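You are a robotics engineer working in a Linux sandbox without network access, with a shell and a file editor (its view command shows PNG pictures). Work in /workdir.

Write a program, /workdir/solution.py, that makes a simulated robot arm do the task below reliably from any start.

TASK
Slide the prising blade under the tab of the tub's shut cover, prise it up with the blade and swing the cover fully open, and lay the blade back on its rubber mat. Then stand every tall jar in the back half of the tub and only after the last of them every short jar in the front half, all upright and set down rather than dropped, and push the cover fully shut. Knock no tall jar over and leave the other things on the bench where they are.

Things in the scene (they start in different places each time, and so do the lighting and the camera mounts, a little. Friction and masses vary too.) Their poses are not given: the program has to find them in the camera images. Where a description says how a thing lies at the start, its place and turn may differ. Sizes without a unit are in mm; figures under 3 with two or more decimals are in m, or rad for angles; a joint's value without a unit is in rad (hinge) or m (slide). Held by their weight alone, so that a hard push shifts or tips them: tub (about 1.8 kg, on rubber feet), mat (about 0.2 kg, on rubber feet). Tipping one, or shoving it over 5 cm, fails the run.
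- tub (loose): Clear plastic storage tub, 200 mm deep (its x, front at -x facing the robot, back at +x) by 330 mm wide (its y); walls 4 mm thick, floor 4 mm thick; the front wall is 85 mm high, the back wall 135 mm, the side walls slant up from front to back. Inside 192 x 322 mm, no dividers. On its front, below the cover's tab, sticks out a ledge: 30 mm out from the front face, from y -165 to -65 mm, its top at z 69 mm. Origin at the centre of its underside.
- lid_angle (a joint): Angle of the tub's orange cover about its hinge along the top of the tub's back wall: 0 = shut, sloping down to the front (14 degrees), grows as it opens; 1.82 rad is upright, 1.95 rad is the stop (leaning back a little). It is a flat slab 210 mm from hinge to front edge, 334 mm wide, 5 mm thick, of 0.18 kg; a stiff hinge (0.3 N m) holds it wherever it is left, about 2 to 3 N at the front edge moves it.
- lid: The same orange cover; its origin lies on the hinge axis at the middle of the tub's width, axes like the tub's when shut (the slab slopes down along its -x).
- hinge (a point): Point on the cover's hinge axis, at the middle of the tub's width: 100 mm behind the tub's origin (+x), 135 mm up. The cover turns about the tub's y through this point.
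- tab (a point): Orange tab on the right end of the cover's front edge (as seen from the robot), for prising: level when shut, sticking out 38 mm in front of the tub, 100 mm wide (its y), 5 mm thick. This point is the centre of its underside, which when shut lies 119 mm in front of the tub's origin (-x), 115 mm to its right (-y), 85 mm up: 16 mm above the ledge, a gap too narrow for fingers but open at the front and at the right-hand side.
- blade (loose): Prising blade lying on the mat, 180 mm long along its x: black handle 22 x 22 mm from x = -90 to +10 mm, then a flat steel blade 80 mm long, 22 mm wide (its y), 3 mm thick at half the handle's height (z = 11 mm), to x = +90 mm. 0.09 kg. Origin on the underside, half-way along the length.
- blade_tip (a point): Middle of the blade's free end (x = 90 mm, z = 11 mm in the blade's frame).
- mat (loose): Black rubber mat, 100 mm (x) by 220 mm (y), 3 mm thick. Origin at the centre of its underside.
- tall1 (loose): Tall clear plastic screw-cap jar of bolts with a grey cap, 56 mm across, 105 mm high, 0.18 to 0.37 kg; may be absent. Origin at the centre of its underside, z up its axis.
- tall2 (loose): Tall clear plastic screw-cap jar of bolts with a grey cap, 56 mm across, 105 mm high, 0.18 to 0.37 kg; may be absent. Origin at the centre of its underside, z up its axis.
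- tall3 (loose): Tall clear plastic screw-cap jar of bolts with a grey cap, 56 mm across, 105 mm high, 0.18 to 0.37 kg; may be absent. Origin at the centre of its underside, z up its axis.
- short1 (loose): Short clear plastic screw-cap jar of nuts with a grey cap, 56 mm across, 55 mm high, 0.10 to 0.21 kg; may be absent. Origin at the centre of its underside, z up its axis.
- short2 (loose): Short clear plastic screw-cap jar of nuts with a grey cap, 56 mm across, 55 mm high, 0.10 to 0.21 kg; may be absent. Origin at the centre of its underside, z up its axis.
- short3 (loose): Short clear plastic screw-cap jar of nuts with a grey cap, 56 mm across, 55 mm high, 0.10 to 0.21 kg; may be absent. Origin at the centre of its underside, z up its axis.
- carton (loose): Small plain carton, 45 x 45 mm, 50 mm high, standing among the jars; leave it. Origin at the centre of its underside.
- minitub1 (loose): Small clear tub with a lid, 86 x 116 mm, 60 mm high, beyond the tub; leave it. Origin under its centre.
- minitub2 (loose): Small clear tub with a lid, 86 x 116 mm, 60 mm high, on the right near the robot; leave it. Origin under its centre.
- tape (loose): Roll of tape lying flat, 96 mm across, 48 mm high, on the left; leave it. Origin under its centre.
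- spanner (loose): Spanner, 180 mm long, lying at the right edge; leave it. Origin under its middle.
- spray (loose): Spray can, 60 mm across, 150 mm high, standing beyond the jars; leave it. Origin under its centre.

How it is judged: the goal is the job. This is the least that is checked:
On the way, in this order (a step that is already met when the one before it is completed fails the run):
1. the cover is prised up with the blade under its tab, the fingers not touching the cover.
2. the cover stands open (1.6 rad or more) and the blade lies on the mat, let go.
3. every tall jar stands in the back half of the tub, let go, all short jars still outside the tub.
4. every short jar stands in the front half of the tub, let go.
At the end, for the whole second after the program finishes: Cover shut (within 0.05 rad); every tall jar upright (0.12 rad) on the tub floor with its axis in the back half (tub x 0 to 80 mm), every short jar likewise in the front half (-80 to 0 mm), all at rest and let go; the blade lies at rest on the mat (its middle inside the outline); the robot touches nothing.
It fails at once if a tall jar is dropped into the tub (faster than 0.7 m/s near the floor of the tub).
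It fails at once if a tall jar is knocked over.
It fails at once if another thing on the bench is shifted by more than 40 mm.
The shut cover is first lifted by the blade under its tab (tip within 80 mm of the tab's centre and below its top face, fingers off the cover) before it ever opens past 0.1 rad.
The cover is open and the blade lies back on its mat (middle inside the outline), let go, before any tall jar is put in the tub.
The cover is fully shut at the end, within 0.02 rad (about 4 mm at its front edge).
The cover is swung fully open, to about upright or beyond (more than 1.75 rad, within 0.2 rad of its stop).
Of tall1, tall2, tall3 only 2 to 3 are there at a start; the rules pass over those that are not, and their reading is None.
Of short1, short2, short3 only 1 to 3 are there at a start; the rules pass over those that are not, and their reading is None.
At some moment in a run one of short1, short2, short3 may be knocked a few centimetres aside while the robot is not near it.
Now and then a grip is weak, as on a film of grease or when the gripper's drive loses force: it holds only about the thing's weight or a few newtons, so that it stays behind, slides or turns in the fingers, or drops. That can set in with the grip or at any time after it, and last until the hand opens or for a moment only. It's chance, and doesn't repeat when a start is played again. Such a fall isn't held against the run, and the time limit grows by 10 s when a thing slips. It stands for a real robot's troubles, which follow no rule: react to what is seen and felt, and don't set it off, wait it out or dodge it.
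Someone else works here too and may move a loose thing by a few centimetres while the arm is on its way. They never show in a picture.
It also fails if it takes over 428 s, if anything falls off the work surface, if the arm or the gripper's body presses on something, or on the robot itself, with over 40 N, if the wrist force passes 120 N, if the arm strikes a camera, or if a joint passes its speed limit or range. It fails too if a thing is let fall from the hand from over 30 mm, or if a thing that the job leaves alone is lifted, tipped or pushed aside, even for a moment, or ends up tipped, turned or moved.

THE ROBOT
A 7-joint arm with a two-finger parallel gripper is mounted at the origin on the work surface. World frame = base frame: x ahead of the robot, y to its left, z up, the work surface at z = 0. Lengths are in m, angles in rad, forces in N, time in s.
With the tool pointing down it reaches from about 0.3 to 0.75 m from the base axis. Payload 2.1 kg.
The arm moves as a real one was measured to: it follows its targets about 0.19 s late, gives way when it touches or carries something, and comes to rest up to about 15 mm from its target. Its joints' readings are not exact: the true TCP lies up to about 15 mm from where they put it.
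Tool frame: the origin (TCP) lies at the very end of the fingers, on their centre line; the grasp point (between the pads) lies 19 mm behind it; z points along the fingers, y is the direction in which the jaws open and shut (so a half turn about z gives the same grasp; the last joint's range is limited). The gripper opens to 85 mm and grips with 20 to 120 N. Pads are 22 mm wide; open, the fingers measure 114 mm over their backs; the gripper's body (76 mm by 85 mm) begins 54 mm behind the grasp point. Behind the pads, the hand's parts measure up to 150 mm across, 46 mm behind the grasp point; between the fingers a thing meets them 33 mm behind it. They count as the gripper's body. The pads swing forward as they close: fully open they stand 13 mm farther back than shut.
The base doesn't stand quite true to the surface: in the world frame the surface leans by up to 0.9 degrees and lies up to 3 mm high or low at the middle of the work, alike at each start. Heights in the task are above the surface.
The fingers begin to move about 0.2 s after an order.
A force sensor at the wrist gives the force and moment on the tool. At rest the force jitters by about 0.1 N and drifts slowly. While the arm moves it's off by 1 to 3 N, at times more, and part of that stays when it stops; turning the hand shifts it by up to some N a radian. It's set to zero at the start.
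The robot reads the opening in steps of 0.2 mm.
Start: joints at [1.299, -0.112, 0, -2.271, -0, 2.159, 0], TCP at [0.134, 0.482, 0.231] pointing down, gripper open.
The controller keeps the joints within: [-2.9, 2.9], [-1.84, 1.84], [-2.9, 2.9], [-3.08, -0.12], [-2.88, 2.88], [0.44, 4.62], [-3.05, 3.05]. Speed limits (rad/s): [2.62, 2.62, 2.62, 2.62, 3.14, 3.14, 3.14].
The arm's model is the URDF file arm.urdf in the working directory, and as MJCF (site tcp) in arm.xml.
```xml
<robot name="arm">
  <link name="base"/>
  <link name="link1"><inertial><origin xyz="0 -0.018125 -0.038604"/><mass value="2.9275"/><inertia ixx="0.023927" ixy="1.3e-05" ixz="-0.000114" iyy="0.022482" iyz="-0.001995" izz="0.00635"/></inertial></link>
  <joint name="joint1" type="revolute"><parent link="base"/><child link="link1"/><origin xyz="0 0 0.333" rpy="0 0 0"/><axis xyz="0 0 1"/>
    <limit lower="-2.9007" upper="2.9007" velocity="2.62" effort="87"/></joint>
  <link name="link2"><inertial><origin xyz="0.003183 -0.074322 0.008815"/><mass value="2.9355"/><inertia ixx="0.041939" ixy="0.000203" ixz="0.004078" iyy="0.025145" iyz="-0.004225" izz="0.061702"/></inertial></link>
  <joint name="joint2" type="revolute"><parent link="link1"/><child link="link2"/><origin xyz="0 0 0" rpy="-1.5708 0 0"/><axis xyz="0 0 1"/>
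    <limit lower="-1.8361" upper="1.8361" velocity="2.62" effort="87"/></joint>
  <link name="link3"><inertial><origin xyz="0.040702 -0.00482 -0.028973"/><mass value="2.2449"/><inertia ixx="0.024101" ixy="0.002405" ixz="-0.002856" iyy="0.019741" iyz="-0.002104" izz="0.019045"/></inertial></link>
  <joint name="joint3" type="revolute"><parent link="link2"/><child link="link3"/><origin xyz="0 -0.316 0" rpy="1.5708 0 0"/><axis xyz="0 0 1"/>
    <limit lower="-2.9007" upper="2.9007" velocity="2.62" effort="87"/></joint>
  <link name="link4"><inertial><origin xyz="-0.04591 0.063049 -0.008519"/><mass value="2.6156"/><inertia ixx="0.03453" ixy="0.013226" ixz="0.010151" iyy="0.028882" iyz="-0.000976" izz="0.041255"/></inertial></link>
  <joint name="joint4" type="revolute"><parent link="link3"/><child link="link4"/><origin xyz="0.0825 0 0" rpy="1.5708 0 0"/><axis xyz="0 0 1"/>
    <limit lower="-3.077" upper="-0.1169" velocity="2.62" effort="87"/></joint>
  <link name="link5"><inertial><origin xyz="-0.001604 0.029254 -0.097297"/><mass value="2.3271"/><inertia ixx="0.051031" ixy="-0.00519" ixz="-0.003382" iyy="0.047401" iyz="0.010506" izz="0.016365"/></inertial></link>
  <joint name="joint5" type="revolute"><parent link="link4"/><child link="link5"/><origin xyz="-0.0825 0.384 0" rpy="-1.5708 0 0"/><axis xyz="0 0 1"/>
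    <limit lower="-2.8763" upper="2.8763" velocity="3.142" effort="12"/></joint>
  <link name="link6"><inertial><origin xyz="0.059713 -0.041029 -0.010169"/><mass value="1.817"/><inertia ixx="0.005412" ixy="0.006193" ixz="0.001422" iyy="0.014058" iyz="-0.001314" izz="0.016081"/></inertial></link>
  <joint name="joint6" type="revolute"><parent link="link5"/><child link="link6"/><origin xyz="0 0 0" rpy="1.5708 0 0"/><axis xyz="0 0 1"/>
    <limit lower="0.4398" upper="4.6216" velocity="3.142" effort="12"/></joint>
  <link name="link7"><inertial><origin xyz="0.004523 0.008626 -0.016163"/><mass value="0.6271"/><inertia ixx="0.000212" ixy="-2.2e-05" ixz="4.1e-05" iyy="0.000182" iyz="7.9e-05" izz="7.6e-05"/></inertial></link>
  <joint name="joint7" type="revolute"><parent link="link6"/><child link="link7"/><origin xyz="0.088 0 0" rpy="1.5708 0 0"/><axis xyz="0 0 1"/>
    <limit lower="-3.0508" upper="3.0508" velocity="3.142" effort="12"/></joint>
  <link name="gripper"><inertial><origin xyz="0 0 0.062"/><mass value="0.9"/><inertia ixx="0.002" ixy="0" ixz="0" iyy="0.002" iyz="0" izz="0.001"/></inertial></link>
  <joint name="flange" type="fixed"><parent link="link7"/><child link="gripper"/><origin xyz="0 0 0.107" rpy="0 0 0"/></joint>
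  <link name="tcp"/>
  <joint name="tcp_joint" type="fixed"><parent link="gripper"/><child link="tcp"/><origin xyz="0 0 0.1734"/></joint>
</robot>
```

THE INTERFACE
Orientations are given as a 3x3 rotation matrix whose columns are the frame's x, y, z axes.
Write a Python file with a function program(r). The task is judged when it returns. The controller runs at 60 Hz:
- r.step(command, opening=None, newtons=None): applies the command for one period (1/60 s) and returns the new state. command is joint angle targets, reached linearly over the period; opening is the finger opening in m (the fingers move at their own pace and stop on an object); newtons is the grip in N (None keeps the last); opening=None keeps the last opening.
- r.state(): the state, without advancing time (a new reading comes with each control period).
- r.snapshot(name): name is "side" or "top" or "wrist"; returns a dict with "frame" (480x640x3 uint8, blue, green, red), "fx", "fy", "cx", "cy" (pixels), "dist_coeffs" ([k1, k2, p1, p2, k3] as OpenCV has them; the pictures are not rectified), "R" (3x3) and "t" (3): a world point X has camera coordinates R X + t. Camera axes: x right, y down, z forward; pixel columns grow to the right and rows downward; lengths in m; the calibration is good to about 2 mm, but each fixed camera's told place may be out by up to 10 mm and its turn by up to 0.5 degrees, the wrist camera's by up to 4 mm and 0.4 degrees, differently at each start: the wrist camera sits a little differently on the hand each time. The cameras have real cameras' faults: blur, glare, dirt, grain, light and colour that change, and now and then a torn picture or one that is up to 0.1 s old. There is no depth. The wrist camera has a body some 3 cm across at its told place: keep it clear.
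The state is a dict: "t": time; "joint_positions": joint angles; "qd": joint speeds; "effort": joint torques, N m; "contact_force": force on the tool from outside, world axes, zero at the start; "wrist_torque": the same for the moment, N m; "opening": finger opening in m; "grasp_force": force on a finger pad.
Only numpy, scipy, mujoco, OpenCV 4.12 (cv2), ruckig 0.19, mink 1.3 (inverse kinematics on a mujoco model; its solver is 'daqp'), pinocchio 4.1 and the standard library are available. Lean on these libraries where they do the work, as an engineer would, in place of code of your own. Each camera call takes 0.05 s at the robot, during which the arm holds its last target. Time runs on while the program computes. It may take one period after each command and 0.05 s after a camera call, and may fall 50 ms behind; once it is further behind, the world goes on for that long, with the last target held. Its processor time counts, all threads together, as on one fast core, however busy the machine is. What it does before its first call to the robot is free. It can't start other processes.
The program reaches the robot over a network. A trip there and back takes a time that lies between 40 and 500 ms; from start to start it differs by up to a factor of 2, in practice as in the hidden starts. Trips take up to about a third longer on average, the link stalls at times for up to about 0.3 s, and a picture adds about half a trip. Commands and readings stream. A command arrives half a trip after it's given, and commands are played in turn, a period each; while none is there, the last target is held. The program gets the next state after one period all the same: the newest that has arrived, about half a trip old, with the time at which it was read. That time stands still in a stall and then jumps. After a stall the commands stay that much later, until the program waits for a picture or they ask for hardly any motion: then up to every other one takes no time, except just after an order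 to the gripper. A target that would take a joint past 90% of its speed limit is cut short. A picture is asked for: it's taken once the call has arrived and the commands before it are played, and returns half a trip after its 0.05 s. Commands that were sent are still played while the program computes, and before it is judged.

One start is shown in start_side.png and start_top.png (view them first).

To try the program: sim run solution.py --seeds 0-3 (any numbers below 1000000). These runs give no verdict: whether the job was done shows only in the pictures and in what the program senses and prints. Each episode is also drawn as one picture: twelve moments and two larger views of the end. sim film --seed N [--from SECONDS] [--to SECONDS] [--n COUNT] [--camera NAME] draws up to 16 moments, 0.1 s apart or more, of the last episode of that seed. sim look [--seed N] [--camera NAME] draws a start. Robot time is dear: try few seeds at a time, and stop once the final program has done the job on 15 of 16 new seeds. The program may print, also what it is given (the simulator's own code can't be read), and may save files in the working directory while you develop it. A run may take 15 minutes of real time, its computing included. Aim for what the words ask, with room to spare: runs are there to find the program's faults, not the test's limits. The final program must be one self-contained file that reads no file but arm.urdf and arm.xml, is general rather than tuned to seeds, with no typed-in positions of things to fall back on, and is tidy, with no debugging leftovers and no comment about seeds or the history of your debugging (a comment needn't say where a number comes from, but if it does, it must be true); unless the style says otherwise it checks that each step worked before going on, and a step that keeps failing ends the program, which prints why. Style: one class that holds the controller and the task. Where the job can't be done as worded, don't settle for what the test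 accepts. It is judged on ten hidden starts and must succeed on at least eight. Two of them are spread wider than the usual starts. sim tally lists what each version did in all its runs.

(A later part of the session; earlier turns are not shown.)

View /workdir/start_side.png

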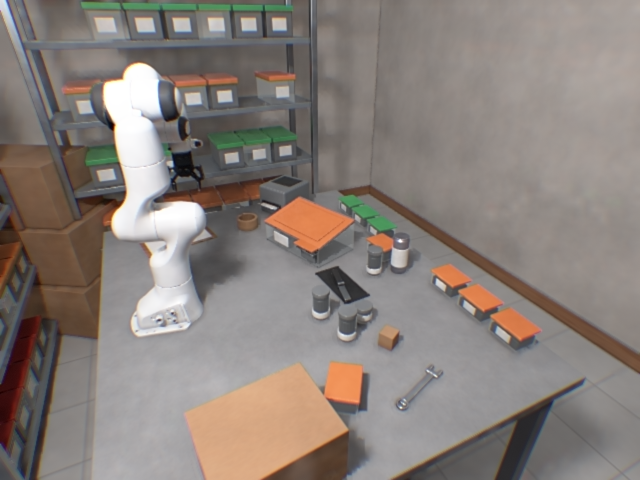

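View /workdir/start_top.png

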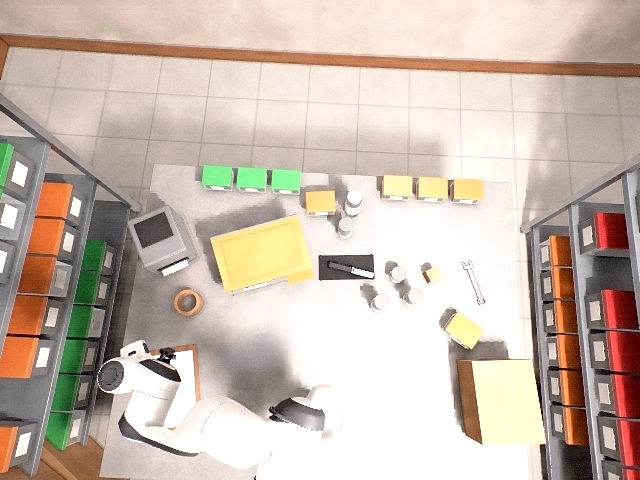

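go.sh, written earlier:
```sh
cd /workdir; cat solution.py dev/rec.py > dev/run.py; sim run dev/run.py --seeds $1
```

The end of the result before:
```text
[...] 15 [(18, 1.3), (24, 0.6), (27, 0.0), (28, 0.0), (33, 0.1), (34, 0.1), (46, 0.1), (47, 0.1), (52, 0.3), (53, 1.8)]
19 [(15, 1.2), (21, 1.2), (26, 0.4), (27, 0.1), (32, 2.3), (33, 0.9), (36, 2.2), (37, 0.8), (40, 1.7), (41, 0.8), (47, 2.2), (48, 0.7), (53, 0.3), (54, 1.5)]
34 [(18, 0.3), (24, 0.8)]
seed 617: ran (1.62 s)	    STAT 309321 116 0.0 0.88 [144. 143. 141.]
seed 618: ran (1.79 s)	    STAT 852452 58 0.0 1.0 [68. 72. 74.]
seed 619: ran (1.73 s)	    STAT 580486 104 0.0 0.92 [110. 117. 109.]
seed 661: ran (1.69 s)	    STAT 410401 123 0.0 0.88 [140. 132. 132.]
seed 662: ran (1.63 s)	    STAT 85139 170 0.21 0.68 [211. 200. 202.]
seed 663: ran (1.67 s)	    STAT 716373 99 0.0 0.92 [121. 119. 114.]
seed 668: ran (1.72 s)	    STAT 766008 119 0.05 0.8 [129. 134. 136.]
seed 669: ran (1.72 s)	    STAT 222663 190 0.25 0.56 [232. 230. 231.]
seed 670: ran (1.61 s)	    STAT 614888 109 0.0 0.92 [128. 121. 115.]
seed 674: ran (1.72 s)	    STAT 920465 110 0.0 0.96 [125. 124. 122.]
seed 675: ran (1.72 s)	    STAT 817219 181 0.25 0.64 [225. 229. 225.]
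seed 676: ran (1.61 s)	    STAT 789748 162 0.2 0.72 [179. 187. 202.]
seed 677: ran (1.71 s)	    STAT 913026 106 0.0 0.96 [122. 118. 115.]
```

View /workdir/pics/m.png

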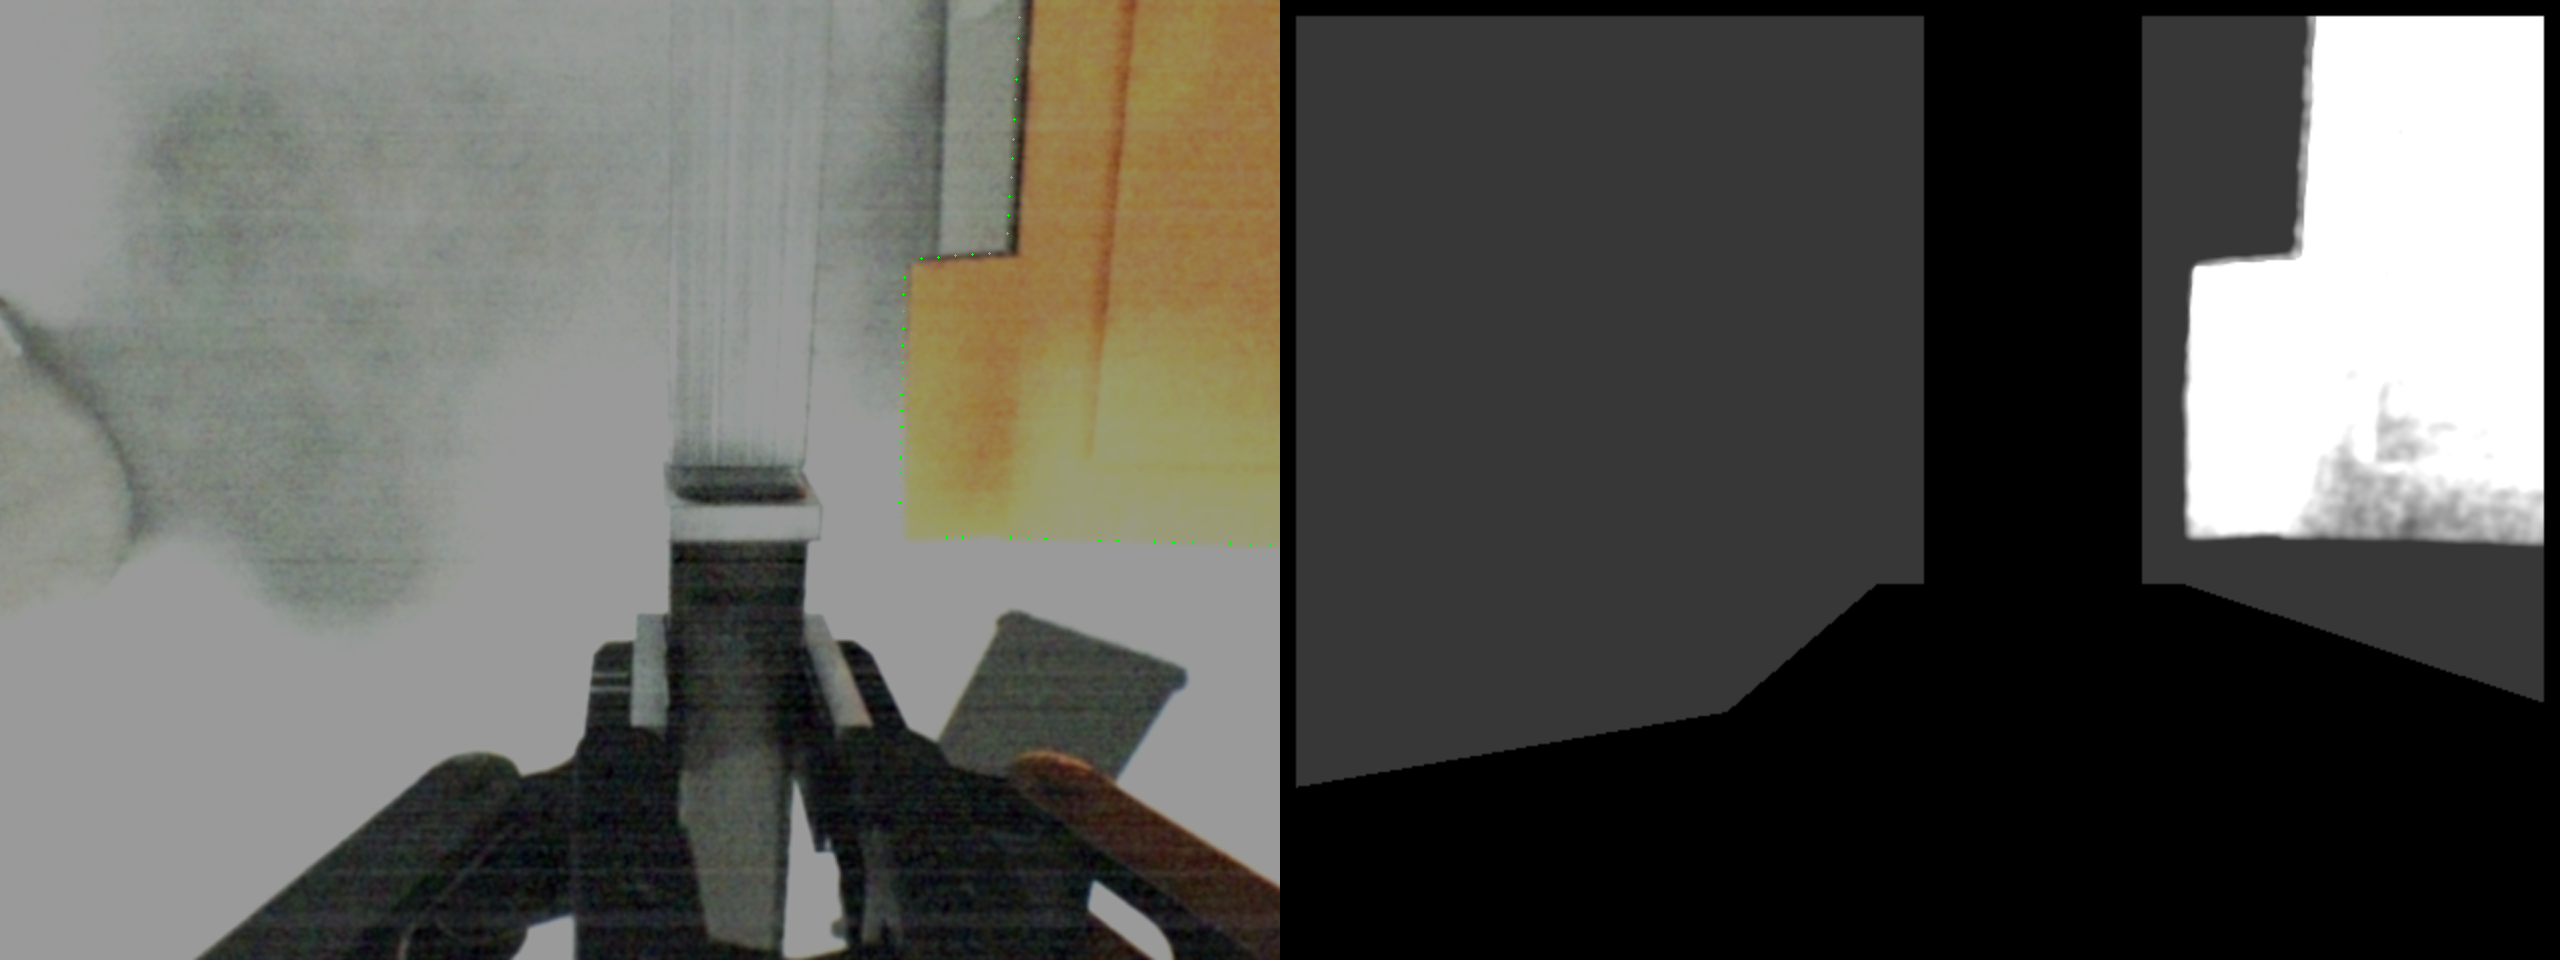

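```bash
cd /workdir && sh dev/go.sh 506,669,675,618 | grep -v -e drawn -e printed; sim tally | tail -1
```

```text
seed 506: ran (56.78 s, 6.67 s of it while the program computed)
  peaks (forces smoothed over 0.04 s; joint_speed as a share of its limit): {'wrist_N': 5.34, 'joint_speed': 0.45}; upsets: ['short3 knocked at 39.3 s']
      22.5 s  found 3 tall and 2 short jars
      55.4 s  stopped: the way to [ 0.29   0.028  0.098 -1.921  0.006] is out of reach
    saved 43
seed 669: ran (27.02 s, 2.15 s of it while the program computed)
  peaks (forces smoothed over 0.04 s; joint_speed as a share of its limit): {'wrist_N': 1.67, 'joint_speed': 0.45}
      23.4 s  stopped: the tub was not found
    saved 42
seed 675: ran (305.8 s, 10.9 s of it while the program computed)
  peaks (forces smoothed over 0.04 s; joint_speed as a share of its limit): {'wrist_N': 22.46, 'joint_speed': 0.45}; upsets: ['tub was moved 21 mm at 100.1 s']
      23.5 s  found 2 tall and 3 short jars
      82.7 s  the cover stands at 1.96 rad
      84.2 s  the cover is open and the blade lies on its mat
     107.7 s  the tub has been moved
     107.7 s  the jar stands off its place
     129.6 s  a tall jar stands at x 0.053, y -0.000 in the tub
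     156.3 s  a tall jar stands at x 0.058, y 0.087 in the tub
     165.3 s  2 tall jars are stowed
     189.6 s  a short jar stands at x -0.040, y 0.000 in the tub
     217.2 s  a short jar stands at x -0.040, y 0.088 in the tub
     229.5 s  the grip on the jar is no good
     256.2 s  a short jar stands at x -0.040, y -0.087 in the tub
     256.2 s  3 short jars are stowed
     258.0 s  the cover stands at 1.95 rad
     271.2 s  the cover stands at 0.00 rad
     282.3 s  the cover stands at 0.00 rad
     293.2 s  the cover stands at 0.00 rad
     304.2 s  the cover stands at 0.00 rad
     304.2 s  stopped: the cover does not shut
    saved 45
seed 618: ran (61.22 s, 6.61 s of it while the program computed)
  peaks (forces smoothed over 0.04 s; joint_speed as a share of its limit): {'wrist_N': 6.96, 'joint_speed': 0.45}
      24.6 s  found 3 tall and 1 short jars
      59.7 s  stopped: the way to [ 0.3    0.032  0.089 -1.955  0.004] is out of reach
    saved 44
4 run
The program as it stands hasn't run.
```

```bash
cd /workdir && cat > dev/t14.py <<'E'
from off import *
for k,a,b in ((43,49.5,56),(44,54,60),(41,52.5,57.5)):
    L,P=pickle.load(open(f'data/r{k}.pkl','rb'))
    T,V,P=replay(k); T.tip=np.array([-.12,0,-.0085]); print(k,T.tub)
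    for row in L[(L[:,0]>a)&(L[:,0]<b)][::12]:
        p,ax=T.tool(row[8:15]); g,gx=T.tool(row[23:30]); print(round(row[0],2),local(T.tub,p+ax@T.tip),local(T.tub,g+gx@T.tip),(row[15:18]@rot_z(T.tub[3])).round(1),round(row[22]))
E
python dev/t14.py; python dev/pics.py 42 0 30
```

View /workdir/pics/m.png

```text
43 [0.4731 0.3153 0.     0.3266]
49.52 [-0.1603 -0.1197  0.0962] [-0.1599 -0.12    0.0834] [ 3.3  0.4 -0.8] 99
49.72 [-0.1604 -0.1197  0.0871] [-0.1599 -0.12    0.0819] [ 3.5  0.3 -0.9] 99
49.9 [-0.1604 -0.1197  0.0829] [-0.1599 -0.12    0.0819] [ 3.4  0.  -1.5] 99
50.12 [-0.1606 -0.1197  0.082 ] [-0.1599 -0.12    0.0819] [ 3.5  0.1 -1.2] 99
50.32 [-0.1606 -0.1197  0.0821] [-0.1599 -0.12    0.0819] [ 3.4 -0.2 -1. ] 99
50.5 [-0.1605 -0.1197  0.0821] [-0.1597 -0.12    0.0819] [ 3.5  0.4 -0.9] 99
50.71 [-0.1604 -0.1198  0.082 ] [-0.1562 -0.1201  0.082 ] [ 3.4  0.1 -1.2] 99
50.91 [-0.1584 -0.1202  0.0821] [-0.1494 -0.1203  0.082 ] [ 3.4 -0.  -1.1] 99
51.1 [-0.1521 -0.1207  0.0826] [-0.1424 -0.1204  0.082 ] [ 2.9  0.  -0.9] 99
51.31 [-0.1448 -0.1207  0.0828] [-0.1354 -0.1205  0.082 ] [ 3.3  0.4 -1.1] 99
51.5 [-0.1381 -0.1208  0.0828] [-0.1284 -0.1205  0.082 ] [ 3.5  0.  -1.2] 99
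51.72 [-0.1305 -0.1208  0.0827] [-0.1214 -0.1204  0.082 ] [ 3.4  0.  -0.9] 99
51.91 [-0.124  -0.1207  0.0826] [-0.1145 -0.1203  0.082 ] [ 3.5  0.6 -1.1] 99
52.12 [-0.1169 -0.1206  0.0826] [-0.1088 -0.1203  0.082 ] [ 3.   0.1 -0.9] 99
52.3 [-0.1111 -0.1205  0.0825] [-0.105  -0.1203  0.082 ] [ 3.4  0.4 -1.1] 99
52.5 [-0.11   -0.12    0.0808] [-0.1014 -0.1203  0.082 ] [ 1.   0.3 -0.5] 99
52.71 [-0.1097 -0.1197  0.0794] [-0.1053 -0.1201  0.081 ] [-0.8 -0.   0. ] 99
52.92 [-0.1094 -0.1194  0.0782] [-0.1098 -0.1198  0.0801] [-1.4 -0.5  0.3] 99
53.11 [-0.11   -0.1192  0.0778] [-0.1104 -0.1199  0.0806] [ 0.9  0.  -0.4] 99
53.32 [-0.1105 -0.1191  0.0776] [-0.1132 -0.1202  0.0855] [ 3.3  0.2 -1.7] 99
53.51 [-0.1121 -0.1193  0.0815] [-0.1158 -0.1202  0.0948] [ 3.3  0.1 -1.5] 99
53.72 [-0.1148 -0.1202  0.0905] [-0.1175 -0.1202  0.1047] [ 4.1 -0.  -3.3] 99
53.92 [-0.118  -0.1202  0.0977] [-0.1186 -0.1202  0.1146] [ 3.7 -0.  -3.4] 99
54.09 [-0.1199 -0.1203  0.1049] [-0.1186 -0.1202  0.1245] [ 4.1  0.7 -4. ] 99
54.31 [-0.1214 -0.1205  0.1149] [-0.1194 -0.1203  0.113 ] [ 3.   0.7 -3.6] 99
54.5 [-0.1219 -0.1205  0.1223] [-0.1201 -0.1203  0.1057] [ 2.3  0.2 -2.9] 99
44 [0.4701 0.323  0.     0.3915]
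54.01 [-0.162  -0.1183  0.0787] [-0.1612 -0.1186  0.0788] [ 3.2  2.4 -0.8] 103
54.19 [-0.1619 -0.1183  0.0787] [-0.1611 -0.1186  0.0788] [ 3.3  2.3 -0.7] 103
54.4 [-0.1619 -0.1184  0.0787] [-0.1588 -0.1187  0.0788] [ 3.1  2.5 -0.8] 103
54.61 [-0.1617 -0.1184  0.0787] [-0.1525 -0.1189  0.0788] [ 2.8  2.4 -0.7] 103
54.81 [-0.1582 -0.1193  0.0791] [-0.1455 -0.119   0.0788] [ 2.7  2.6 -0.9] 103
55.01 [-0.1515 -0.1195  0.0795] [-0.1385 -0.1191  0.0788] [ 3.4  2.2 -1. ] 103
55.2 [-0.1448 -0.1195  0.0797] [-0.1315 -0.1191  0.0788] [ 2.7  2.1 -0.6] 103
55.41 [-0.1375 -0.1196  0.0797] [-0.1245 -0.1191  0.0788] [ 3.5  2.8 -0.5] 103
55.61 [-0.1304 -0.1195  0.0796] [-0.1175 -0.119   0.0788] [ 3.1  2.6 -0.9] 103
55.8 [-0.1239 -0.1194  0.0795] [-0.1113 -0.1189  0.0788] [ 3.   2.5 -0.5] 103
55.99 [-0.1173 -0.1193  0.0795] [-0.1072 -0.1189  0.0788] [ 2.4  2.  -0.6] 103
56.2 [-0.111  -0.1191  0.0794] [-0.1036 -0.1189  0.0788] [ 3.2  2.7 -0.8] 103
56.41 [-0.1069 -0.119   0.0792] [-0.1    -0.1189  0.0788] [ 2.8  2.7 -0.8] 103
56.58 [-0.1059 -0.1189  0.0783] [-0.097  -0.1189  0.0788] [0.8 2.1 1. ] 103
56.8 [-0.1054 -0.119   0.0781] [-0.1014 -0.1189  0.0784] [-1.   1.9  1.6] 103
57.0 [-0.1051 -0.1191  0.0778] [-0.1056 -0.119   0.0781] [-2.   1.4  1.8] 103
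57.2 [-0.1051 -0.1191  0.0778] [-0.1063 -0.1189  0.0784] [-1.7  1.5  1.9] 103
57.4 [-0.1055 -0.1191  0.0776] [-0.1095 -0.1189  0.0823] [0.5 2.  2.2] 103
57.61 [-0.1065 -0.1188  0.0787] [-0.1121 -0.1188  0.0914] [ 3.4  2.3 -0.6] 103
57.78 [-0.1096 -0.1185  0.0818] [-0.1139 -0.1188  0.1012] [ 2.9  2.6 -1.2] 103
58.0 [-0.1122 -0.1187  0.0905] [-0.115  -0.1188  0.1111] [ 3.   1.8 -0.9] 103
58.21 [-0.115  -0.1186  0.0985] [-0.115  -0.1188  0.1181] [ 4.2  2.8 -2.9] 102
58.41 [-0.117  -0.1184  0.1064] [-0.1145 -0.1187  0.1025] [ 3.3  2.8 -3.2] 102
58.6 [-0.1181 -0.1184  0.1148] [-0.1145 -0.1186  0.0973] [ 2.4  2.5 -2.9] 102
41 [0.4731 0.3153 0.     0.3266]
52.52 [-0.1585 -0.1211  0.0834] [-0.1489 -0.1208  0.0831] [ 2.9  0.2 -0.7] 100
52.73 [-0.151  -0.1213  0.0839] [-0.1419 -0.1209  0.0831] [ 3.1  0.2 -0.8] 100
52.93 [-0.144  -0.1212  0.0839] [-0.1349 -0.1209  0.083 ] [ 3.2 -0.3 -1.1] 100
53.12 [-0.1374 -0.1212  0.0839] [-0.1279 -0.1209  0.083 ] [ 3.3  0.  -1.3] 100
53.33 [-0.1301 -0.1211  0.0838] [-0.1209 -0.1208  0.083 ] [ 3.5  0.5 -1.5] 100
53.52 [-0.1235 -0.121   0.0836] [-0.1142 -0.1207  0.0829] [ 3.1  0.  -1.2] 100
53.73 [-0.1164 -0.1209  0.0835] [-0.1093 -0.1206  0.0829] [ 3.6  0.  -1.2] 100
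53.92 [-0.111  -0.1207  0.0834] [-0.1056 -0.1206  0.0829] [ 3.4 -0.1 -1.1] 100
54.11 [-0.1093 -0.1205  0.0823] [-0.102  -0.1206  0.0829] [ 1.8  0.3 -0.8] 100
54.32 [-0.1089 -0.12    0.0808] [-0.1012 -0.1205  0.0825] [ 0.2  0.1 -0.3] 100
54.52 [-0.1086 -0.1198  0.0797] [-0.109  -0.1201  0.0811] [-1.1 -0.1 -0.3] 100
54.73 [-0.1089 -0.1196  0.079 ] [-0.1091 -0.1201  0.0812] [ 0.6  0.3 -0.4] 100
54.92 [-0.1094 -0.1194  0.0786] [-0.1113 -0.1204  0.0841] [ 2.4  0.2 -0.9] 100
55.12 [-0.1102 -0.1193  0.0803] [-0.1141 -0.1206  0.0925] [ 3.4  0.6 -1.5] 100
55.31 [-0.1125 -0.1203  0.0869] [-0.116  -0.1206  0.1023] [ 3.3  0.2 -1.4] 100
55.53 [-0.116  -0.1205  0.0959] [-0.1173 -0.1206  0.1122] [ 3.6  0.3 -3.2] 99
55.72 [-0.1183 -0.1206  0.1029] [-0.1176 -0.1206  0.1221] [ 3.4  0.1 -3.7] 99
55.92 [-0.12   -0.1207  0.1122] [-0.1171 -0.1207  0.1321] [ 3.7  1.1 -3.9] 99
56.12 [-0.1209 -0.1208  0.1212] [-0.1163 -0.1207  0.1413] [ 2.9  0.4 -3.7] 99
56.32 [-0.1214 -0.1209  0.1305] [-0.1159 -0.1207  0.1454] [ 2.1  0.1 -3.6] 99
56.52 [-0.1216 -0.1209  0.1369] [-0.1159 -0.1207  0.1455] [ 2.3  0.1 -3.2] 99
56.73 [-0.1216 -0.121   0.1382] [-0.1159 -0.1207  0.1455] [ 2.4  0.2 -3.5] 99
56.92 [-0.1216 -0.121   0.1385] [-0.1159 -0.1207  0.1455] [ 2.2 -0.  -3.6] 99
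57.12 [-0.1216 -0.121   0.1386] [-0.1159 -0.1207  0.1455] [ 2.3  0.1 -3.6] 99
```

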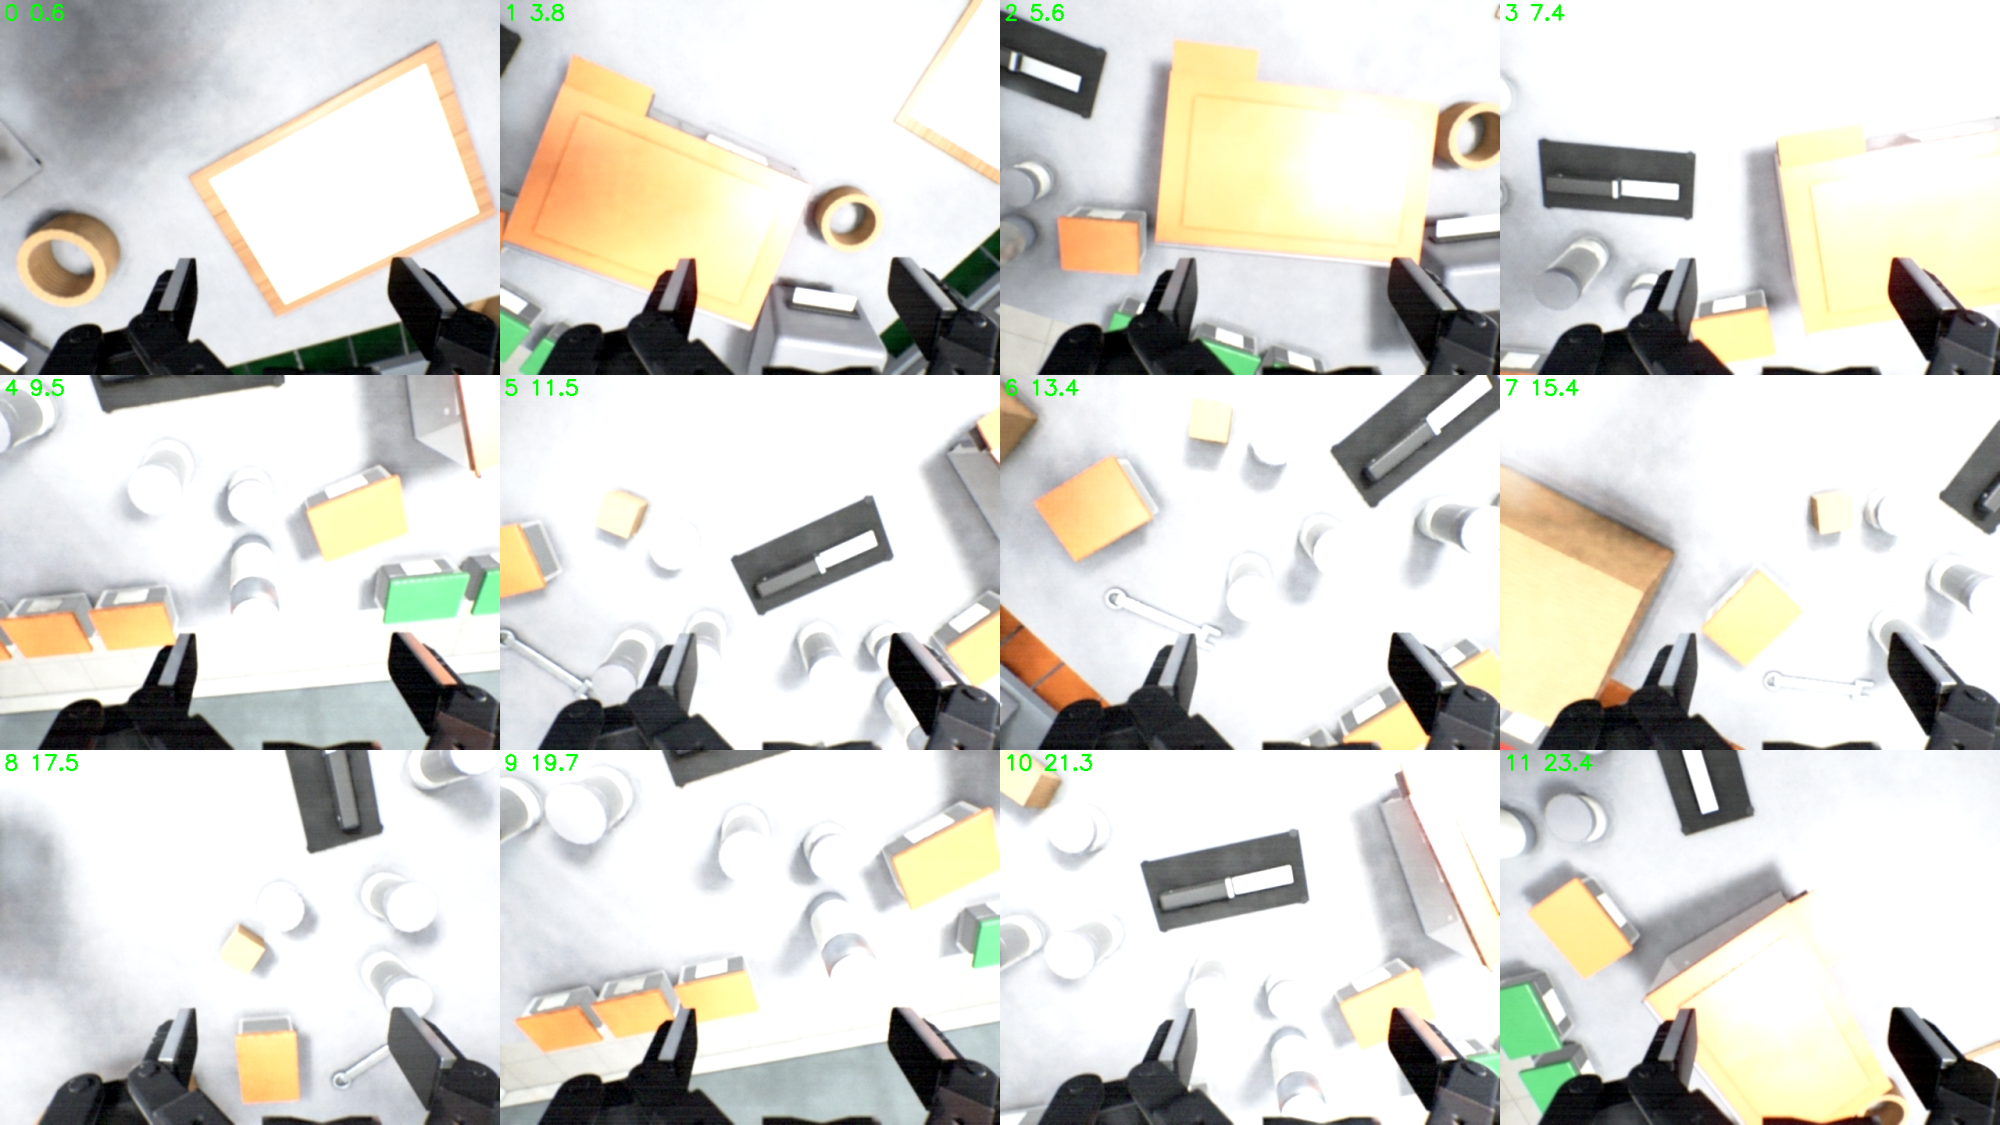

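```bash
cd /workdir && python - <<'E'
s=open('solution.py').read()
def rep(a,b,n=1):
    global s
    assert s.count(a)==n,(a,s.count(a))
    s=s.replace(a,b)
rep('''        for part, speed in ((arc[:5], SLOW), (arc[5:16], 0.10), (arc[16:], 0.09)):
            pushed = self.move(*[(self.blade_pose(p, slant), speed) for p in part], stop=self.overload(7), learn=False)
''','''        self.move((self.blade_pose(arc[0], slant), SLOW), learn=False)
        self.hold(self.delay)
        for part, speed in ((arc[1:5], SLOW), (arc[5:16], 0.10), (arc[16:], 0.09)):
            pushed = self.move(*[(self.blade_pose(p, slant), speed) for p in part], stop=self.overload(9), learn=False)
''')
rep('''        self.move((self.pose_at(self.goal) - np.r_[0.07 * rot_z(self.tub[3])[:, 0], 0, 0], MEDIUM))
''','''        clear = [self.pose_at(self.goal) - np.r_[d * rot_z(self.tub[3])[:, 0], 0, 0] for d in (0.07, 0.055, 0.04)]
        self.move((next(filter(self.reachable, clear), clear[-1]), MEDIUM))
''')
open('solution.py','w').write(s)
E
cat > dev/t19.py <<'E'
from off import *
import solution
for k in (45,41,44,14,13):
    T,V,P=replay(k); L,_=pickle.load(open(f'data/r{k}.pkl','rb'))
    print(k,T.model.qpos0,T.model.body_pos[1],T.mount[0]-T.told_mount[0],[(c.height,round(float(c.merit),2)) for c in T.caps], [round(fit_outline([v], shut_outline, T.tub, [0.001] * 4, (3,), orange=True)[1],2) for v in V[1:4]])
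    if k in(45,14,13):
        m=L[:,0]>L[-1,0]-8; r=L[m][L[m][:,17].argmax()]; print('  press',local(T.tub,T.tool(r[8:15])[0]),r[17])
        for i in (15,21): print('  tub',[x for x in [find_cover(V[i],T.tub,0 if i==15 else 1.95,i==15)]], T.tub)
L,P=pickle.load(open('data/r42.pkl','rb')); T=TubTask(Fake(P)); T.say=print; V=[T.look() for _ in P[:12]]
print(find_tub(V[1:],T.bench))
try: T.study(V[1:])
except Exception as e: print(e)
print(T.tub,T.mat,T.model.qpos0,[(c.centre,round(float(c.merit),2)) for c in T.caps],[round(fit_outline([v], shut_outline, T.tub, [0.001] * 4, (3,), orange=True)[1],2) for v in V[1:4]])
print([(c.centre,round(float(c.merit),2)) for c in find_caps(V[1:],T.jar_area,(SHORT,TALL,CAN_HEIGHT),least_merit=.6)])
cv2.imwrite('pics/m.png',np.hstack([(v.orange*255).astype(np.uint8) for v in (V[1],V[2],V[3])]))
E
python dev/t19.py
```

View /workdir/pics/m.png

```text
45 [ 0.      0.0016 -0.0028  0.0098 -0.0203 -0.0011 -0.0085] [ 0.0029 -0.005   0.3354] [-0.0031  0.0022 -0.0013] [(0.105, 1.51), (0.055, 1.45), (0.105, 1.32), (0.055, 1.31), (0.055, 1.19), (0.15, 1.19)] [np.float64(0.82), np.float64(0.78), np.float64(0.81)]
  press [-0.0846 -0.0221  0.1038] 18.94001901230556
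  tub [(array([0.4683, 0.3548, 0.    , 0.3573]), 0)] [0.464  0.3576 0.     0.3732]
  tub [(array([0.4657, 0.3576, 0.    , 0.3637]), np.float64(1.9551401593528068))] [0.464  0.3576 0.     0.3732]
41 [ 0.     -0.0056  0.0021  0.0103 -0.0194 -0.0057 -0.0125] [ 0.0035 -0.0054  0.3401] [-0.0005 -0.0021  0.0027] [(0.15, 1.79), (0.105, 1.68), (0.055, 1.55), (0.105, 1.51), (0.055, 1.5), (0.105, 1.48)] [np.float64(0.91), np.float64(0.81), np.float64(0.98)]
44 [ 0.     -0.0124  0.0009  0.0021 -0.02    0.0042 -0.0116] [ 0.0009 -0.0029  0.3342] [0.0013 0.0013 0.0006] [(0.105, 1.7), (0.105, 1.64), (0.105, 1.56), (0.055, 1.54), (0.15, 1.33)] [np.float64(0.95), np.float64(0.96), np.float64(0.95)]
14 [ 0.     -0.0086  0.0007  0.0071 -0.0195  0.0004 -0.0152] [ 0.0005 -0.0038  0.3344] [-0.0015  0.0003  0.0004] [(0.105, 1.84), (0.055, 1.79), (0.105, 1.78), (0.105, 1.65), (0.15, 1.33), (0.055, 1.25)] [np.float64(0.94), np.float64(0.85), np.float64(0.98)]
  press [-0.0778 -0.001   0.1   ] 17.004629710257692
  tub [(array([0.5462, 0.2224, 0.    , 0.4042]), np.float64(0.0010085835042141008))] [0.5445 0.223  0.     0.4135]
  tub [(array([0.544 , 0.2221, 0.    , 0.4158]), np.float64(1.9628684078597995))] [0.5445 0.223  0.     0.4135]
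13 [ 0.     -0.0116  0.0007  0.0045 -0.0212  0.0011 -0.009 ] [ 0.0003 -0.0021  0.3332] [-0.0024 -0.0009 -0.0013] [(0.15, 1.96), (0.105, 1.75), (0.105, 1.71), (0.055, 1.6), (0.055, 1.5)] [np.float64(1.0), np.float64(0.98), np.float64(0.85)]
  press [-0.0784 -0.0013  0.0974] 20.6095602366886
  tub [(array([0.6029, 0.0943, 0.    , 0.4733]), np.float64(0.0012866217778820222))] [0.6022 0.0937 0.     0.4765]
  tub [(array([0.6028, 0.0922, 0.    , 0.4839]), np.float64(1.9708182541893562))] [0.6022 0.0937 0.     0.4765]
[ 0.885 -0.38   0.     0.58 ]
the tub was not found
[ 0.885 -0.38   0.     0.58 ] [ 0.5307 -0.1219  0.      0.0326] [ 0.     -0.0064 -0.0025  0.0051 -0.0212  0.0021 -0.0125] [(array([ 0.5687, -0.3104,  0.105 ]), 1.32), (array([ 0.6997, -0.0655,  0.055 ]), 1.2)] [0.0, 0.0, 0.0]
[(array([ 0.5685, -0.3102,  0.1054]), 1.39), (array([ 0.6995, -0.0653,  0.0554]), 1.21), (array([ 0.5509, -0.4222,  0.1048]), 1.13), (array([ 0.6504, -0.163 ,  0.1081]), 1.03), (array([ 0.7702, -0.0749,  0.1492]), 0.86), (array([ 0.429 , -0.289 ,  0.0546]), 0.76)]
```

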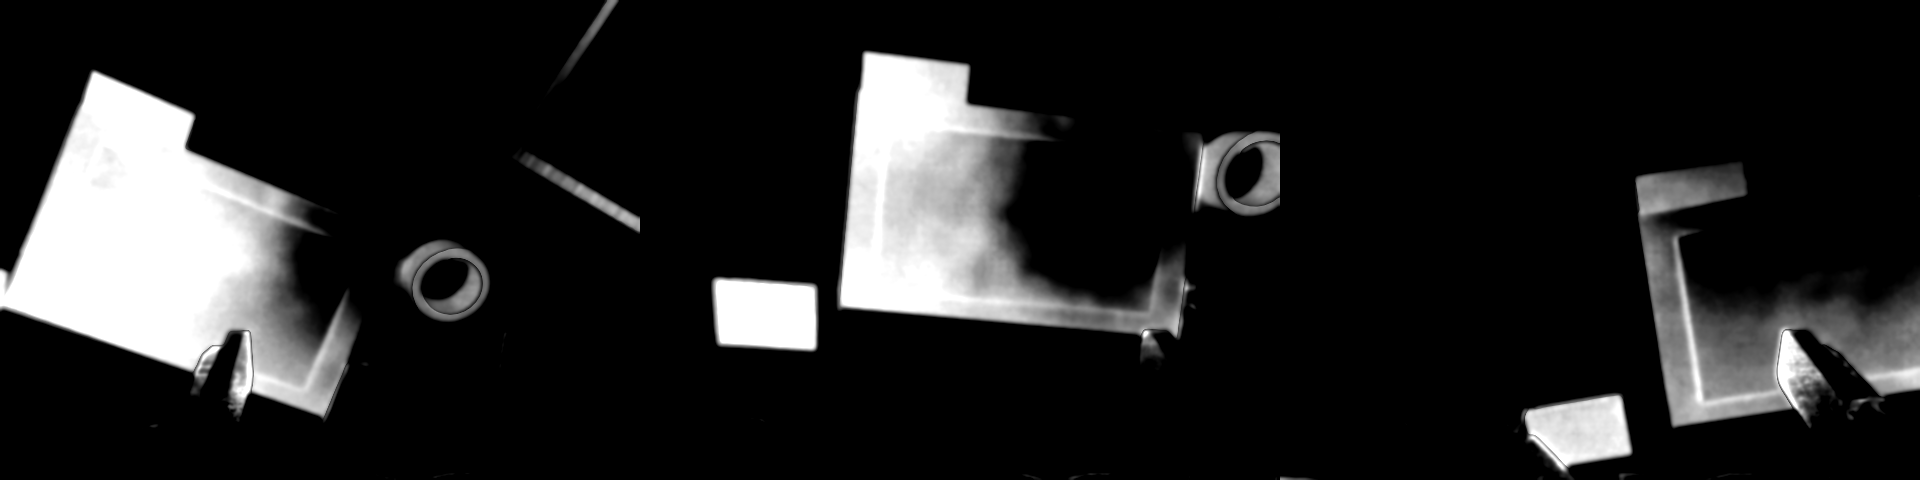

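```bash
cd /workdir && python - <<'E'
s=open('solution.py').read()
def rep(a,b,n=1):
    global s
    assert s.count(a)==n,(a,s.count(a))
    s=s.replace(a,b)
rep('''    red = mosaic(views, grid, 0.112, redness)
    return best_pose(grid, np.arange(-0.9, 1.5, 0.04),
                     lambda yaw: correlate(red, area_kernel(grid, COVER_CORNERS, yaw, 4)))
''','''    red = mosaic(views, grid, 0.112, lambda image, _: np.minimum(redness(image), 0.6))
    in_reach = np.linalg.norm(grid_points(grid), axis=2) < 0.75
    return best_pose(grid, np.arange(-0.9, 1.5, 0.04),
                     lambda yaw: in_reach * correlate(red, area_kernel(grid, COVER_CORNERS, yaw, 4)))
''')
rep('''    return SimpleNamespace(K=K, image=image, valid=valid, orange=np.clip((redness(image) - 0.15) / 0.45, 0, 1))
''','''    return SimpleNamespace(K=K, image=image, valid=valid, orange=np.clip((redness(image) - 0.15) / 0.45, 0, 1),
                           washed_out=np.mean(smooth[..., 1][valid > 0] > 250))
''')
rep('''    inner, whole = (area_kernel''','''    least_merit *= max(1 - 0.7 * np.mean([view.washed_out for view in views]), 0.65)
    inner, whole = (area_kernel''')
rep('''        self.inspect_cover(self.cover_angle)
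        for _ in range(TRIES):
''','''        self.inspect_cover(self.cover_angle)
        last_gap = np.inf
        for _ in range(TRIES):
''')
rep('''            if gap is not None and gap < 0.005 and self.cover_angle < AJAR:
                return
''','''            if gap is not None:
                if self.cover_angle < AJAR and (gap < 0.005 or abs(gap - last_gap) < 0.001):
                    return
                last_gap = gap
''')
open('solution.py','w').write(s)
E
cat > dev/t9.py <<'E'
from off import *
for k in [0,1,2,4,5,6,7,9,10,11,12,13,14,15,16,17,18,19,21,22,23,24,27,28,29,30,34,35,36,41,42,44,45]:
    try: T,V,P=replay(k); print(k,T.tub.round(3),round(float(np.mean([v.washed_out for v in V[1:11]])),2),T.blade is not None,[(c.height,round(float(c.merit),2)) for c in T.caps])
    except Exception as e: print(k,repr(e))
E
python dev/t9.py
```

```text
0 [0.481 0.252 0.    0.397] 0.0 True [(0.055, 1.71), (0.105, 1.67), (0.055, 1.66), (0.15, 1.62), (0.105, 1.56), (0.055, 1.54)]
1 [0.557 0.263 0.    0.263] 0.0 True [(0.105, 1.91), (0.055, 1.78), (0.105, 1.64)]
2 [0.529 0.271 0.    0.326] 0.0 True [(0.105, 1.64), (0.055, 1.61), (0.055, 1.58), (0.15, 1.58), (0.105, 1.57), (0.055, 1.38)]
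4 [0.607 0.135 0.    0.34 ] 0.0 True [(0.105, 1.52), (0.105, 1.51), (0.15, 1.48), (0.055, 1.38), (0.055, 1.19)]
5 [0.479 0.313 0.    0.455] 0.0 True [(0.15, 1.8), (0.105, 1.64), (0.105, 1.57), (0.055, 1.37)]
6 [0.486 0.286 0.    0.299] 0.0 True [(0.15, 1.71), (0.105, 1.7), (0.055, 1.63), (0.105, 1.61), (0.055, 1.3)]
7 [0.558 0.188 0.    0.441] 0.0 True [(0.105, 1.65), (0.105, 1.65), (0.15, 1.62), (0.105, 1.44), (0.055, 1.3), (0.055, 1.11)]
9 [0.602 0.093 0.    0.476] 0.0 True [(0.105, 1.69), (0.105, 1.65), (0.055, 1.57), (0.055, 1.54)]
10 [0.544 0.224 0.    0.415] 0.0 True [(0.105, 1.83), (0.105, 1.8), (0.055, 1.79), (0.105, 1.71), (0.15, 1.54), (0.055, 1.49)]
11 [0.595 0.172 0.    0.426] 0.0 True [(0.15, 2.03), (0.055, 1.65), (0.105, 1.56), (0.105, 1.4)]
12 [0.619 0.075 0.    0.35 ] 0.0 True [(0.055, 1.64), (0.105, 1.58), (0.105, 1.53), (0.105, 1.49), (0.055, 1.39)]
13 [0.602 0.094 0.    0.476] 0.0 True [(0.15, 1.96), (0.105, 1.75), (0.105, 1.71), (0.055, 1.6), (0.055, 1.5)]
14 [0.545 0.223 0.    0.413] 0.0 True [(0.105, 1.84), (0.055, 1.79), (0.105, 1.78), (0.105, 1.65), (0.15, 1.33), (0.055, 1.25)]
15 [0.596 0.169 0.    0.422] 0.0 True [(0.15, 2.09), (0.055, 1.67), (0.105, 1.49), (0.105, 1.39)]
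16 [0.599 0.149 0.    0.301] 0.0 True [(0.15, 2.08), (0.105, 1.71), (0.105, 1.6), (0.055, 1.57), (0.055, 1.45), (0.105, 1.43)]
17 [0.498 0.283 0.    0.426] 0.0 True [(0.15, 1.85), (0.105, 1.68), (0.105, 1.65), (0.055, 1.62), (0.105, 1.62), (0.055, 1.53)]
18 [0.527 0.285 0.    0.396] 0.0 True [(0.055, 1.73), (0.105, 1.6), (0.15, 1.58), (0.105, 1.39), (0.055, 1.17)]
19 [0.545 0.275 0.    0.304] 0.0 True [(0.105, 1.82), (0.105, 1.82), (0.055, 1.76), (0.105, 1.63), (0.15, 1.63)]
21 [0.471 0.313 0.    0.305] 0.0 True [(0.15, 2.06), (0.055, 1.74), (0.105, 1.72), (0.055, 1.68), (0.055, 1.57), (0.105, 1.34)]
22 [0.507 0.241 0.    0.295] 0.0 True [(0.15, 2.0), (0.105, 1.74), (0.055, 1.67), (0.105, 1.57), (0.055, 1.56), (0.105, 1.37)]
23 [0.527 0.284 0.    0.323] 0.0 True [(0.105, 1.6), (0.105, 1.59), (0.055, 1.56), (0.105, 1.45), (0.15, 1.33)]
24 [0.472 0.292 0.    0.392] 0.0 True [(0.15, 1.95), (0.105, 1.69), (0.105, 1.52), (0.055, 1.38), (0.105, 1.29), (0.055, 1.24)]
27 [0.478 0.268 0.    0.402] 0.0 True [(0.15, 2.0), (0.105, 1.72), (0.055, 1.7), (0.105, 1.69), (0.055, 1.68), (0.105, 1.58)]
28 [0.56  0.211 0.    0.249] 0.0 True [(0.15, 2.06), (0.055, 1.86), (0.105, 1.85), (0.055, 1.82), (0.105, 1.76)]
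29 [0.48  0.31  0.    0.384] 0.0 True [(0.105, 1.52), (0.105, 1.5), (0.15, 1.48), (0.055, 1.44), (0.055, 1.4), (0.105, 1.37), (0.055, 1.33)]
30 [0.554 0.243 0.    0.403] 0.0 True [(0.15, 1.71), (0.105, 1.66), (0.055, 1.6), (0.105, 1.56), (0.055, 1.5)]
34 [0.493 0.232 0.    0.321] 0.0 True [(0.055, 1.61), (0.15, 1.54), (0.105, 1.5), (0.105, 1.49), (0.105, 1.44), (0.055, 1.37), (0.055, 1.37)]
35 [0.509 0.166 0.    0.403] 0.0 True [(0.15, 1.77), (0.105, 1.57), (0.055, 1.53), (0.055, 1.47), (0.105, 1.46), (0.105, 1.33)]
36 [0.456 0.333 0.    0.376] 0.0 True [(0.105, 1.63), (0.105, 1.47), (0.15, 1.36), (0.105, 1.29)]
41 [0.474 0.314 0.    0.324] 0.37 True [(0.15, 1.77), (0.105, 1.7), (0.055, 1.55), (0.105, 1.49), (0.105, 1.48), (0.055, 1.41), (0.105, 0.82)]
42 [0.515 0.283 0.    0.287] 0.6 True [(0.105, 1.27), (0.055, 1.15), (0.105, 1.08), (0.105, 1.02), (0.15, 0.84), (0.055, 0.75)]
44 [0.47  0.323 0.    0.392] 0.0 True [(0.105, 1.7), (0.105, 1.64), (0.105, 1.56), (0.055, 1.54), (0.15, 1.33)]
45 [0.464 0.358 0.    0.373] 0.4 True [(0.105, 1.52), (0.105, 1.49), (0.055, 1.41), (0.055, 1.37), (0.15, 1.24), (0.055, 1.2)]
```

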